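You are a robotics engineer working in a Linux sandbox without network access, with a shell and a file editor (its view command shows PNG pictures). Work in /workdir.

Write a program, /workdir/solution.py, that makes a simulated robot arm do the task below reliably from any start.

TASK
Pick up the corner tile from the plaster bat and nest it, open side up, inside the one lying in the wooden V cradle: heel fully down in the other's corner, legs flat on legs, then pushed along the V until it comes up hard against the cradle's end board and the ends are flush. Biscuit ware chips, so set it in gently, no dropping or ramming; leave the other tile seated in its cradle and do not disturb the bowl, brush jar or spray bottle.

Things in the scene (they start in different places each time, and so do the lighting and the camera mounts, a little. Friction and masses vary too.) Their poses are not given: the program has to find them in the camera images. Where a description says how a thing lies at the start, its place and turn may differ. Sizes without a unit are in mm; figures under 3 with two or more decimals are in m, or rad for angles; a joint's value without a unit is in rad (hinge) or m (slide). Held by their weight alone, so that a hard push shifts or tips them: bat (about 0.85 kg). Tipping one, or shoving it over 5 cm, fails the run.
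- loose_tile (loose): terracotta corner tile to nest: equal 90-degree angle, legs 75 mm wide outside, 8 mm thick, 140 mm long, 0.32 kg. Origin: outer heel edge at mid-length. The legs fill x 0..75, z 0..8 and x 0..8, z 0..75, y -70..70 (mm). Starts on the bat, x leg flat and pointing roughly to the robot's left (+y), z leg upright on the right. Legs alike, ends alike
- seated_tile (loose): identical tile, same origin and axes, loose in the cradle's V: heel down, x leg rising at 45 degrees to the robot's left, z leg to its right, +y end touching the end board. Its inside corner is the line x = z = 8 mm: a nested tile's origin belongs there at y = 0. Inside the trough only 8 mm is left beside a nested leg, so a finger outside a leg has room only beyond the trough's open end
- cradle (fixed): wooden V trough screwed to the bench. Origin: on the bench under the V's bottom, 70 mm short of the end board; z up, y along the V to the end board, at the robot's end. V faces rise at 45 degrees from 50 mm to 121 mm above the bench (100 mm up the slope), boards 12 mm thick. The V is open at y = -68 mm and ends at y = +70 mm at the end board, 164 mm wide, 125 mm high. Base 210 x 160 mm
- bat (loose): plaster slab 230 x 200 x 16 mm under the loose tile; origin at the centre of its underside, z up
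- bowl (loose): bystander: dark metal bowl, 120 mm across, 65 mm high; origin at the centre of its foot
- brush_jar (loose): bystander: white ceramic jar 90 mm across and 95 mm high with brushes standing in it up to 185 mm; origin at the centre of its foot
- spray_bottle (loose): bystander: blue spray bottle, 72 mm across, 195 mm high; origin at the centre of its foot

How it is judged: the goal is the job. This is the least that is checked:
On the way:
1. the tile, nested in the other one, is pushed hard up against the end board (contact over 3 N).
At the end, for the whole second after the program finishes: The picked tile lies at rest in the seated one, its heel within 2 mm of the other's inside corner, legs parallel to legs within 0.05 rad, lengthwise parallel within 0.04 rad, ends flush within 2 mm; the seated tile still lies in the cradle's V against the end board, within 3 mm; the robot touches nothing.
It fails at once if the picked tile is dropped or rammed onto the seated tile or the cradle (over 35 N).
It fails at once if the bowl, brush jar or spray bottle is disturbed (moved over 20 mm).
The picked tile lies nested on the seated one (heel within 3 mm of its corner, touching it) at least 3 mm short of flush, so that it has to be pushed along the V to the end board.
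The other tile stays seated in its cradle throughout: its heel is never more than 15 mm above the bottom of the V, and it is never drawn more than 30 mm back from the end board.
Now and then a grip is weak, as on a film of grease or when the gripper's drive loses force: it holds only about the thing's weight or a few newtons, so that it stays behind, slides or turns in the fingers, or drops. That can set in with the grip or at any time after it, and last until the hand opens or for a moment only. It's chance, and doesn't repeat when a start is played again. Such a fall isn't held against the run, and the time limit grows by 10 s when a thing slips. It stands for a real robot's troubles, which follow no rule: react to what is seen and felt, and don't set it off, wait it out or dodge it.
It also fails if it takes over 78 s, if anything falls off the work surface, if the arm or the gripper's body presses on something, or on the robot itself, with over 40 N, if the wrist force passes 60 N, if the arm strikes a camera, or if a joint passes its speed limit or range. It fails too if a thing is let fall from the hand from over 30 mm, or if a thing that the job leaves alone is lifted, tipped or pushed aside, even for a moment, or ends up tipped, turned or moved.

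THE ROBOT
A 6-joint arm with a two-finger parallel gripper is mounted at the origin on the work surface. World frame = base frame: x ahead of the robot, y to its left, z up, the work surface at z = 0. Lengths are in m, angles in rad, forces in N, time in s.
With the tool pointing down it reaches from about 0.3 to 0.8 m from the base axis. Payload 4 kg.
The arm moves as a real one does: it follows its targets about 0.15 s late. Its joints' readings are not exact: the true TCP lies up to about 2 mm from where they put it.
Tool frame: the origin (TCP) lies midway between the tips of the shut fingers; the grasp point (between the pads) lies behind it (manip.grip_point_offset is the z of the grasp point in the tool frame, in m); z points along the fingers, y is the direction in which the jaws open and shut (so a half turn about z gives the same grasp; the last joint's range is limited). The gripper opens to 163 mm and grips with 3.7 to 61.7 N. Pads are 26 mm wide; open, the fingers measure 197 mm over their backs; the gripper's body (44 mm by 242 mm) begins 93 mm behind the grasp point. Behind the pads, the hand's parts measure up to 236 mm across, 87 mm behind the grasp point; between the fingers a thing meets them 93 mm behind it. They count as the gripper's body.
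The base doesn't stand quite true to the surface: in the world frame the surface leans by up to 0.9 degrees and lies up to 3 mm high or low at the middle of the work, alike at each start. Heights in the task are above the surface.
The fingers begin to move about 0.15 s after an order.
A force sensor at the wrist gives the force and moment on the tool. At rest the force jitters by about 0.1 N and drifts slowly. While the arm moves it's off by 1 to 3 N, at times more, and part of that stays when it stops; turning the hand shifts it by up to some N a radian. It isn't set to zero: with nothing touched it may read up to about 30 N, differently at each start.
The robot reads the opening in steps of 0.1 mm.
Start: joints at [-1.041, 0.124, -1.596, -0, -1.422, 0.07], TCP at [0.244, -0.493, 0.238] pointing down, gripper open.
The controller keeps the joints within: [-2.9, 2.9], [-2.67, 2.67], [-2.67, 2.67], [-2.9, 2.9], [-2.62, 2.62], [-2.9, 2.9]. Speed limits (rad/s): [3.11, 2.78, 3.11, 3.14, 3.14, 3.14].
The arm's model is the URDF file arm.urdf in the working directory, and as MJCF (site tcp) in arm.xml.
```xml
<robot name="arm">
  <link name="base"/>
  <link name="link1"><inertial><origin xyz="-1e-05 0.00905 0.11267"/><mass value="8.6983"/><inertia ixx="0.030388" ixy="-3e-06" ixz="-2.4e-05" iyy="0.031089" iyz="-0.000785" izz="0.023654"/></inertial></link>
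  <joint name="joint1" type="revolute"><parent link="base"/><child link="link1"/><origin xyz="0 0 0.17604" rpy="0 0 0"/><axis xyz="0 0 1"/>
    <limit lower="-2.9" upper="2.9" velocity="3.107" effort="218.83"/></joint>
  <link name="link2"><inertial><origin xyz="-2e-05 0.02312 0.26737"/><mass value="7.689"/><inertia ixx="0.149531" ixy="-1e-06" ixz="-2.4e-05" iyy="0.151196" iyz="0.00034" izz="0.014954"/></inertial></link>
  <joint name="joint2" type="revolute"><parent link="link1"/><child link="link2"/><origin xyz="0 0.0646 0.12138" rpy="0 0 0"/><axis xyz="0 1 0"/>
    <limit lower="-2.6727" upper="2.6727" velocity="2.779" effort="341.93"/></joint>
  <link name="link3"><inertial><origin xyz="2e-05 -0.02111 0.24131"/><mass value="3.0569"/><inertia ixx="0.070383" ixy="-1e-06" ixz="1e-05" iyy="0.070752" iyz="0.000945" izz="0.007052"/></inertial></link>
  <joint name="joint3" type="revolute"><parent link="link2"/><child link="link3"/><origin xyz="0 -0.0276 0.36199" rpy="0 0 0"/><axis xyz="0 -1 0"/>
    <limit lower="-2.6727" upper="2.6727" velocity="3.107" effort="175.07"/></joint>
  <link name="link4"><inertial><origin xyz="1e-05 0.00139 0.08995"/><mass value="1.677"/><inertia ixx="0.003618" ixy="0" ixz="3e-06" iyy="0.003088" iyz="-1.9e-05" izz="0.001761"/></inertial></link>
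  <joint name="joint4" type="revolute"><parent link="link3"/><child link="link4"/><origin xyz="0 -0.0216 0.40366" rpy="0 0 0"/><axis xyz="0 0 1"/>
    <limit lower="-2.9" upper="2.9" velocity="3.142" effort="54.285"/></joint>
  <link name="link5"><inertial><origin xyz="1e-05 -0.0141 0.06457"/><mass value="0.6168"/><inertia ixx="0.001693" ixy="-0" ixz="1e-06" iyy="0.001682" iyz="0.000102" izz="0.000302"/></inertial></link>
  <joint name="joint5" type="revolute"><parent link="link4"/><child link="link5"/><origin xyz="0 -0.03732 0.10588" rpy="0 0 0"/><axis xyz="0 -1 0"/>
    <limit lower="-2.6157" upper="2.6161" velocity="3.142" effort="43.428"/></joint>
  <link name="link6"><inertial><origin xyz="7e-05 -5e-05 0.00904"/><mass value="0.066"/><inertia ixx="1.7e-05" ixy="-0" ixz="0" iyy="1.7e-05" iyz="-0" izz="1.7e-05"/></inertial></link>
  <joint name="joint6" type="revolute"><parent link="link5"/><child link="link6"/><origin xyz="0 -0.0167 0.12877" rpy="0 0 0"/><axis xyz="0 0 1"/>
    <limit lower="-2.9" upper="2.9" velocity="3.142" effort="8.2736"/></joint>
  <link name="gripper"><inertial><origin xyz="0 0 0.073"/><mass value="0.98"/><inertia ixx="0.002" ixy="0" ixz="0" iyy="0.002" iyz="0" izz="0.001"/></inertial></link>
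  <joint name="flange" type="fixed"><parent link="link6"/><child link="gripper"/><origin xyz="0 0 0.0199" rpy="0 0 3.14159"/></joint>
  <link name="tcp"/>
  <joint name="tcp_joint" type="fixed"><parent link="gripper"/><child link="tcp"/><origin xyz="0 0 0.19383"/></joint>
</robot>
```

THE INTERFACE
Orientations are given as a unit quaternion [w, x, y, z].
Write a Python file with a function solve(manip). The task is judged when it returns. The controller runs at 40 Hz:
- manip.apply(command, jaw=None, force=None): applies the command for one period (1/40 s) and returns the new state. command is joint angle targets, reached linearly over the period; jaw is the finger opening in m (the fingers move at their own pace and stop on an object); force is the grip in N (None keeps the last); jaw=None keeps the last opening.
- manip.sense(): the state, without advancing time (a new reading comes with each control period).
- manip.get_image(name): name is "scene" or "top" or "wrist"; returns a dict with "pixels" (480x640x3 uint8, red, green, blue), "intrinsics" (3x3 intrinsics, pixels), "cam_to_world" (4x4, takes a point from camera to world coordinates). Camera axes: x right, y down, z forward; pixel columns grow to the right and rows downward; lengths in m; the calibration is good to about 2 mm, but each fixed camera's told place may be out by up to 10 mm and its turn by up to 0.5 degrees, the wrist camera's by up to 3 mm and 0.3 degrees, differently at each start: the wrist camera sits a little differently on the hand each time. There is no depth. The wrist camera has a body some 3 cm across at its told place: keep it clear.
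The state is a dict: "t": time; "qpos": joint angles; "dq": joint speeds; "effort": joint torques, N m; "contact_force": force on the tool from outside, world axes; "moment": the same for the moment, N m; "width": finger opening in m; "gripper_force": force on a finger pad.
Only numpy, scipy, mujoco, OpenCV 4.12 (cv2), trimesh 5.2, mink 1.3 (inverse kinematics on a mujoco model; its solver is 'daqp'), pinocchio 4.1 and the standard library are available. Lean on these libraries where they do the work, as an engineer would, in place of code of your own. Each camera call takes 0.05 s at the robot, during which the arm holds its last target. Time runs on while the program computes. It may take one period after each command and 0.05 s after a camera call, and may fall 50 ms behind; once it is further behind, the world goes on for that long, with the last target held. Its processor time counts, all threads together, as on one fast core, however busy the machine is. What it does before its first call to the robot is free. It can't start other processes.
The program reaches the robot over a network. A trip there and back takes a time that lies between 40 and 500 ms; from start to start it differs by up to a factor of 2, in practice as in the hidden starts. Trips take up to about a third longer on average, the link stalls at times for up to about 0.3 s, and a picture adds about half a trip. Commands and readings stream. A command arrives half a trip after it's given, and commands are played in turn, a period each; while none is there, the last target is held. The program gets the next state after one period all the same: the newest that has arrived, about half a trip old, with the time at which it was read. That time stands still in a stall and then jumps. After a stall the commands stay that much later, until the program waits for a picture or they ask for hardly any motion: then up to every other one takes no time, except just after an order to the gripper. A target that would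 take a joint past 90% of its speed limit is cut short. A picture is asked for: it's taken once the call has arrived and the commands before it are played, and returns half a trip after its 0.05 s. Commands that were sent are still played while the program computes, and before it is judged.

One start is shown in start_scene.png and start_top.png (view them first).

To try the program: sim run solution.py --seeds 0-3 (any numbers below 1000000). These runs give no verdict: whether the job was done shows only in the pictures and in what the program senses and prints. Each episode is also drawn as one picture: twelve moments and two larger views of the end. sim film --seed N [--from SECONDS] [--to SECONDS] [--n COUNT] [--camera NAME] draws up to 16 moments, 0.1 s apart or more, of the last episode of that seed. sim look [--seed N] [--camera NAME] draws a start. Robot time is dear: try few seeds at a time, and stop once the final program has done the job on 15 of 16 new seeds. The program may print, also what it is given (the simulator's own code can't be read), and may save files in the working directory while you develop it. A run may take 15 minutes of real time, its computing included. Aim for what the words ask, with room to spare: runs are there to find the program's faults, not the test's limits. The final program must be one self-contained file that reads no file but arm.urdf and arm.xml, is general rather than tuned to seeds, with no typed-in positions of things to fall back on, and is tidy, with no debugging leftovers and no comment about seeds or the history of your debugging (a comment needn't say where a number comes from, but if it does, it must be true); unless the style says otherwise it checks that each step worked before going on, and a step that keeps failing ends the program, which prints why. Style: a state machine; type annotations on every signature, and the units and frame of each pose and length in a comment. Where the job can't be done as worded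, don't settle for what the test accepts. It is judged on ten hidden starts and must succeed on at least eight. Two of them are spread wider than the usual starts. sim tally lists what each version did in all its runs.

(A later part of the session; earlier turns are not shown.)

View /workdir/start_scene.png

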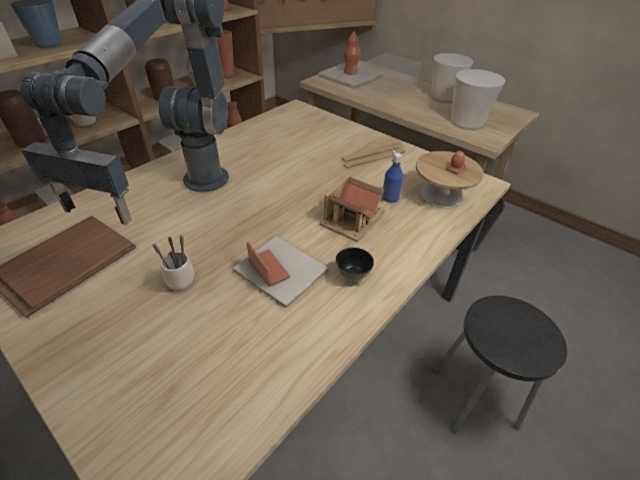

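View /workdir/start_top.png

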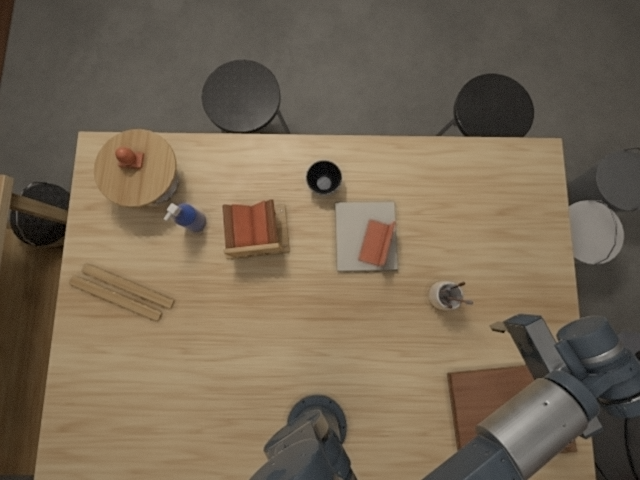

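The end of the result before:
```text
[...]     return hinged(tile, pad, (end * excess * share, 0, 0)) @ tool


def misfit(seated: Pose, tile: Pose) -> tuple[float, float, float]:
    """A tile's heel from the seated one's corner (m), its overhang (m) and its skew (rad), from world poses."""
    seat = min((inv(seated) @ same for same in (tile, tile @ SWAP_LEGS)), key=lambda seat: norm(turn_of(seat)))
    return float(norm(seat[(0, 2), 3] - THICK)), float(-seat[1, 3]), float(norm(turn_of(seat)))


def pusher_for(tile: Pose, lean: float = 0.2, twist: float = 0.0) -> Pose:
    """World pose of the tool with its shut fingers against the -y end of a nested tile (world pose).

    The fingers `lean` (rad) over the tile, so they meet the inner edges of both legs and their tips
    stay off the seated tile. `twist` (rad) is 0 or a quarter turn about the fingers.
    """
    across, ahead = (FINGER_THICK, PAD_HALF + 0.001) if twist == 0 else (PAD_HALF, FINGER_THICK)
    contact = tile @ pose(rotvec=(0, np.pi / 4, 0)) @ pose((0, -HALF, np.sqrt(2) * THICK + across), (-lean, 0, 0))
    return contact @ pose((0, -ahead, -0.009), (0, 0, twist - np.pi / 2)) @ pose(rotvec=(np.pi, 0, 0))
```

```bash
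cd /workdir && cat dev/arm.py; cat dev/show.py; cat dev/fake.py | head -80
```

View /workdir/m.png

```text


# ---------------------------------------------------------------- the link to the robot

RATE = 40  # Hz
WIDE, AJAR = 0.163, 0.044  # m: jaw openings for looking and for straddling a leg
GRIP = 55.0  # N


class StepFailed(Exception):
    """A step can't be carried out."""


def eased(share: float) -> float:
    """Minimum-jerk progress for a share of the time, both 0..1."""
    return share ** 3 * (10 - 15 * share + 6 * share ** 2)


class Arm:
    """Streams targets to the robot and keeps its recent readings, which arrive late."""

    def __init__(self, manip: Any) -> None:
        self.kin = Kinematics()
        self.manip = manip
        self.state = manip.sense()
        self.recent = deque([self.state], maxlen=10)
        self.joints = np.array(self.state["qpos"])  # rad, the last target
        self.jaw, self.grip = WIDE, GRIP  # m, N
        self.delay = 0.6  # s from giving a target to reading its effect; measured on each swing
        self.mount: Pose = inv(self.target) @ manip.get_image("wrist")["cam_to_world"]  # camera in the tool frame

    @property
    def target(self) -> Pose:
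        """World pose last asked of the tool."""
        return self.kin.tool(self.joints)

    @property
    def position(self) -> Array:
        """World position (m) of the TCP in the newest reading."""
        return self.kin.tool(np.array(self.state["qpos"]))[:3, 3]

    @property
    def holding(self) -> bool:
        """Whether anything keeps the jaws from shutting."""
        return self.state["width"] > 0.002

    @property
    def pinching(self) -> bool:
        """Whether the pads lie flat on a leg."""
        return abs(self.state["width"] - THICK) < 0.0015

    def load(self, count: int = 8) -> Array:
        """Force (N) and moment (N m) at the wrist in world axes, averaged over the newest readings."""
        return np.mean([np.r_[s["contact_force"], s["moment"]] for s in list(self.recent)[-count:]], axis=0)

    def send(self, joints: Array) -> None:
        """Ask for joint angles (rad) for one period."""
        self.joints = joints
        self.state = self.manip.apply(joints, jaw=self.jaw, force=self.grip)
        if self.state["t"] > self.recent[-1]["t"]:
            self.recent.append(self.state)

    def send_tool(self, tool: Pose) -> None:
        """Ask for a nearby world pose of the tool for one period."""
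        joints = self.kin.follow(tool, self.joints)
        if joints is None or np.abs(joints - self.joints).max() > 2.5 / RATE:
            raise StepFailed("a straight move left the arm's reach")
        self.send(joints)

    def hold(self, seconds: float) -> None:
        for _ in range(round(seconds * RATE)):
            self.send(self.joints)

    def settle(self) -> None:
        """Hold until the readings show the arm standing at its target (2 s at the most)."""
        self.hold(0.2)
        for _ in range(2 * RATE):
            path = np.array([s["qpos"] for s in self.recent])[-6:]
            if np.abs(path[-1] - self.joints).max() < 0.003 and np.ptp(path, axis=0).max() < 0.0003:
                return
            self.send(self.joints)

    def look(self) -> View:
        """A picture from the wrist, taken once the arm has stopped."""
        self.hold(0.5)
        image = self.manip.get_image("wrist")
        self.hold(0.1)
        return View(image, finger_solids(image["cam_to_world"] @ inv(self.mount), self.state["width"]))

    def glide(self, goal: Pose, speed: float, stop: Callable[[], bool] | None = None) -> None:
        """Move straight to a world pose at a mean `speed` (m/s), unless `stop` cuts the move short."""
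        start = self.target
        shift, turn = goal[:3, 3] - start[:3, 3], turn_of(goal @ inv(start))
        steps = int(RATE * max(0.3, norm(shift) / speed, norm(turn) / 0.5, 1.6 * np.sqrt(norm(shift))))
        for i in range(1, steps + 1):
            share = eased(i / steps)
            self.send_tool(pose(start[:3, 3] + share * shift, share * turn) @ pose(-start[:3, 3]) @ start)
            if stop is not None and stop():
                return

    def creep(self, direction: Array, limit: float, overrun: float, force: float, rest: Array) -> bool:
        """Feel along a world direction until the push on the tool stays `force` (N) above the load at `rest`.

        False if nothing is met within `limit` (m). The pace is such that the target runs on by only
        `overrun` (m) before the news of a contact arrives.
        """
        start, asked, stale = self.target, 0.0, 0
        while asked < limit:
            if (rest - self.load(2))[:3] @ direction > force:
                self.hold(self.delay)
                if (rest - self.load(4))[:3] @ direction > force:
                    return True
            if stale < 3:  # wait while the link stalls
                asked += overrun / self.delay / RATE
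            before = self.state["t"]
            self.send_tool(pose(asked * direction) @ start)
            stale = 0 if self.state["t"] > before else stale + 1
        return False

    def move_jaws(self, width: float, speed: float) -> None:
        """Open the jaws to `width` (m) at `speed` (m/s) and see that they got there."""
        now = self.state["width"]
        for jaw in np.linspace(now, width, 2 + int(abs(width - now) / speed * RATE)):
            self.jaw = float(jaw)
            self.send(self.joints)
        if not self.wait_for(lambda: self.state["width"] > width - 0.003, 2.0):
            raise StepFailed("the jaws don't open")

    def wait_for(self, done: Callable[[], bool], seconds: float) -> bool:
        """Hold until `done`; False if that takes longer than `seconds`."""
        for _ in range(round(seconds * RATE)):
            if done():
                return True
            self.send(self.joints)
        return False

    def travel(self, tool_goal: Pose, gap: Callable[[Pose], float], pace: float = 1.0) -> None:
        """Swing to a world pose in the lowest arc that keeps clear; `gap` gives a tool pose's clearance (m)."""
        start, goal = self.joints, self.kin.reach(tool_goal)
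        if goal is None:
            raise StepFailed("a pose is out of the arm's reach")
        # The path may be tight only near its ends, and only as tight as they are.
        ends = [(tool[:3, 3], gap(tool)) for tool in (self.target, tool_goal)]

        def spare(joints: Array) -> float:
            tool = self.kin.tool(joints)
            return gap(tool) - min(0.04, *(clear + 0.2 * norm(tool[:3, 3] - spot) for spot, clear in ends))

        arcs = []
        for lift in (0.0, 0.1, 0.2, 0.35, 0.5, 0.75):  # rad at the shoulder
            up = np.array([0, -lift, 0, 0, 0, 0])
            arc = BPoly(np.array([start, start, start + up, goal + up, goal, goal])[:, None], [0, 1])
            arcs.append((min(spare(joints) for joints in arc(np.linspace(0.04, 0.96, 20))), arc))
            if arcs[-1][0] > -0.003:
                break
        margin, arc = max(arcs, key=lambda item: item[0])
        if margin < -0.025:
            raise StepFailed("there is no clear path for the hand")
        shares = np.linspace(0, 1, 40)
        seconds = max(0.4, (np.abs(arc(shares, 1)) / [1.2, 1.2, 1.4, 1.8, 1.8, 2.2]).max(),
                      np.sqrt((np.abs(arc(shares, 2)) / [2.5, 2.5, 3, 5, 5, 6]).max()))
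        path = arc(np.linspace(0, 1, int(seconds / pace * RATE) + 1))
        lags = []
        for i, joints in enumerate(path[1:], 1):
            self.send(joints)
            if norm(self.state["dq"]) > 0.2:
                lags.append(i - norm(path[:i + 1] - self.state["qpos"], axis=1).argmin())
        if len(lags) > 15:
            self.delay = max(0.25, float(np.median(lags)) / RATE)
import sys
exec(open('solution.py').read()); exec(open('dev/draw.py').read())
import pickle
np.set_printoptions(precision=2,suppress=True,linewidth=190,floatmode='fixed')
log,ims=pickle.load(open(sys.argv[1],'rb'));K=Kinematics()
I=[i[1]['pixels'][...,::-1] for i in ims[2:]];I+=[I[0]*0]*(-len(I)%3)
cv2.imwrite('m.png',np.vstack([np.hstack(I[k:k+3]) for k in range(0,len(I),3)]))
for a in sys.argv[2:]:
    t0,t1,n=map(float,a.split(','));R=None;print()
    for q,j,f,s in [l for l in log if t0<=l[3]['t']<=t1][::int(n)]:
        if R is None: R=K.tool(q);F=s['contact_force'];M=s['moment']
        r=R[:3,:3].T
        print(f"{s['t']:.2f} cmd",r@(K.tool(q)-R)[:3,3]*1000,'got',r@(K.tool(s['qpos'])-R)[:3,3]*1000,'F',r@(s['contact_force']-F),'M',r@(s['moment']-M),f"{s['width']*1000:.1f} {s['gripper_force']:.0f}")
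# planning-only check over stored layouts
exec(open('solution.py').read())
import pickle,time
np.set_printoptions(precision=3,suppress=True)
L=pickle.load(open('dev/layouts.pkl','rb'));p=pickle.load(open('dev/p0.pkl','rb'))
class M:
    def __init__(s): s.q=np.array([-1.041,.124,-1.596,0,-1.422,.07]);s.t=0;s.w=.163
    def sense(s): return dict(t=s.t,qpos=s.q,dq=s.q*0,width=s.w,contact_force=np.zeros(3),moment=np.zeros(3),gripper_force=50)
    def apply(s,q,jaw,force): s.q=q;s.t+=.025;s.w=jaw;s.path.append(q);return s.sense()
    def get_image(s,n): return p[n]
rng=np.random.default_rng(0)
for s,(lo,se,B,bat) in L.items():
  for wide in (0,1):
    m=M();m.path=[];j=Job(m);lo2,se2=lo,se
    if wide: se2=spun(pose(np.r_[rng.uniform(-.03,.03,2),0])@se,[rng.uniform(-.2,.2)])[0];lo2=spun(lo,[rng.uniform(-.4,.4)])[0]
    j.tile,j.seated,j.bystanders,j.bat=lo2,se2,B,bat;a=j.arm;t=time.process_time()
    try:
        cv=j.vantage(pusher_for(se2,0),mapped(se2,TILE_CENTRE+(0,-.015,0)),.3);j.travel_empty(cv,WIDE)
        j.choose_grasp();j.travel_empty(j.vantage(j.tile@j.grasp.tool,mapped(j.tile,TILE_CENTRE),.3),WIDE)
        n=j.choose_grasp();g=j.grasp;me=j.merit(j.tile,g,n);pick=j.tile@g.tool;j.travel_empty(pick@pose((0,0,-.05)),AJAR);a.glide(pick,.06);a.glide(raised(pick,.025),.05)
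        j.held=inv(g.tool);N=nest_for(se2,g.tool);j.travel_laden(raised(N@g.tool,HOVER));a.glide(N@g.tool,.06);j.tile=N;j.let_go();j.travel_empty(cv,WIDE)
        oh=abs((inv(se2)@N)[1,3]);j.tile=se2@pose((THICK,-oh,THICK));j.say=lambda x:0;j.push();j.travel_empty(cv,WIDE)
        H=hand_points(.04);gap=min(j.room(mapped(a.kin.tool(q),H)) for q in m.path[::3])
        print(s,wide,n,g.end,g.lean,g.camera_out,f'merit {me:.3f} overhang {oh:.3f} minroom {gap:.3f} t {m.t:.0f} cpu {time.process_time()-t:.1f}')
    except StepFailed as e: print(s,wide,'FAIL',e,se2[:2,3],m.t)
```

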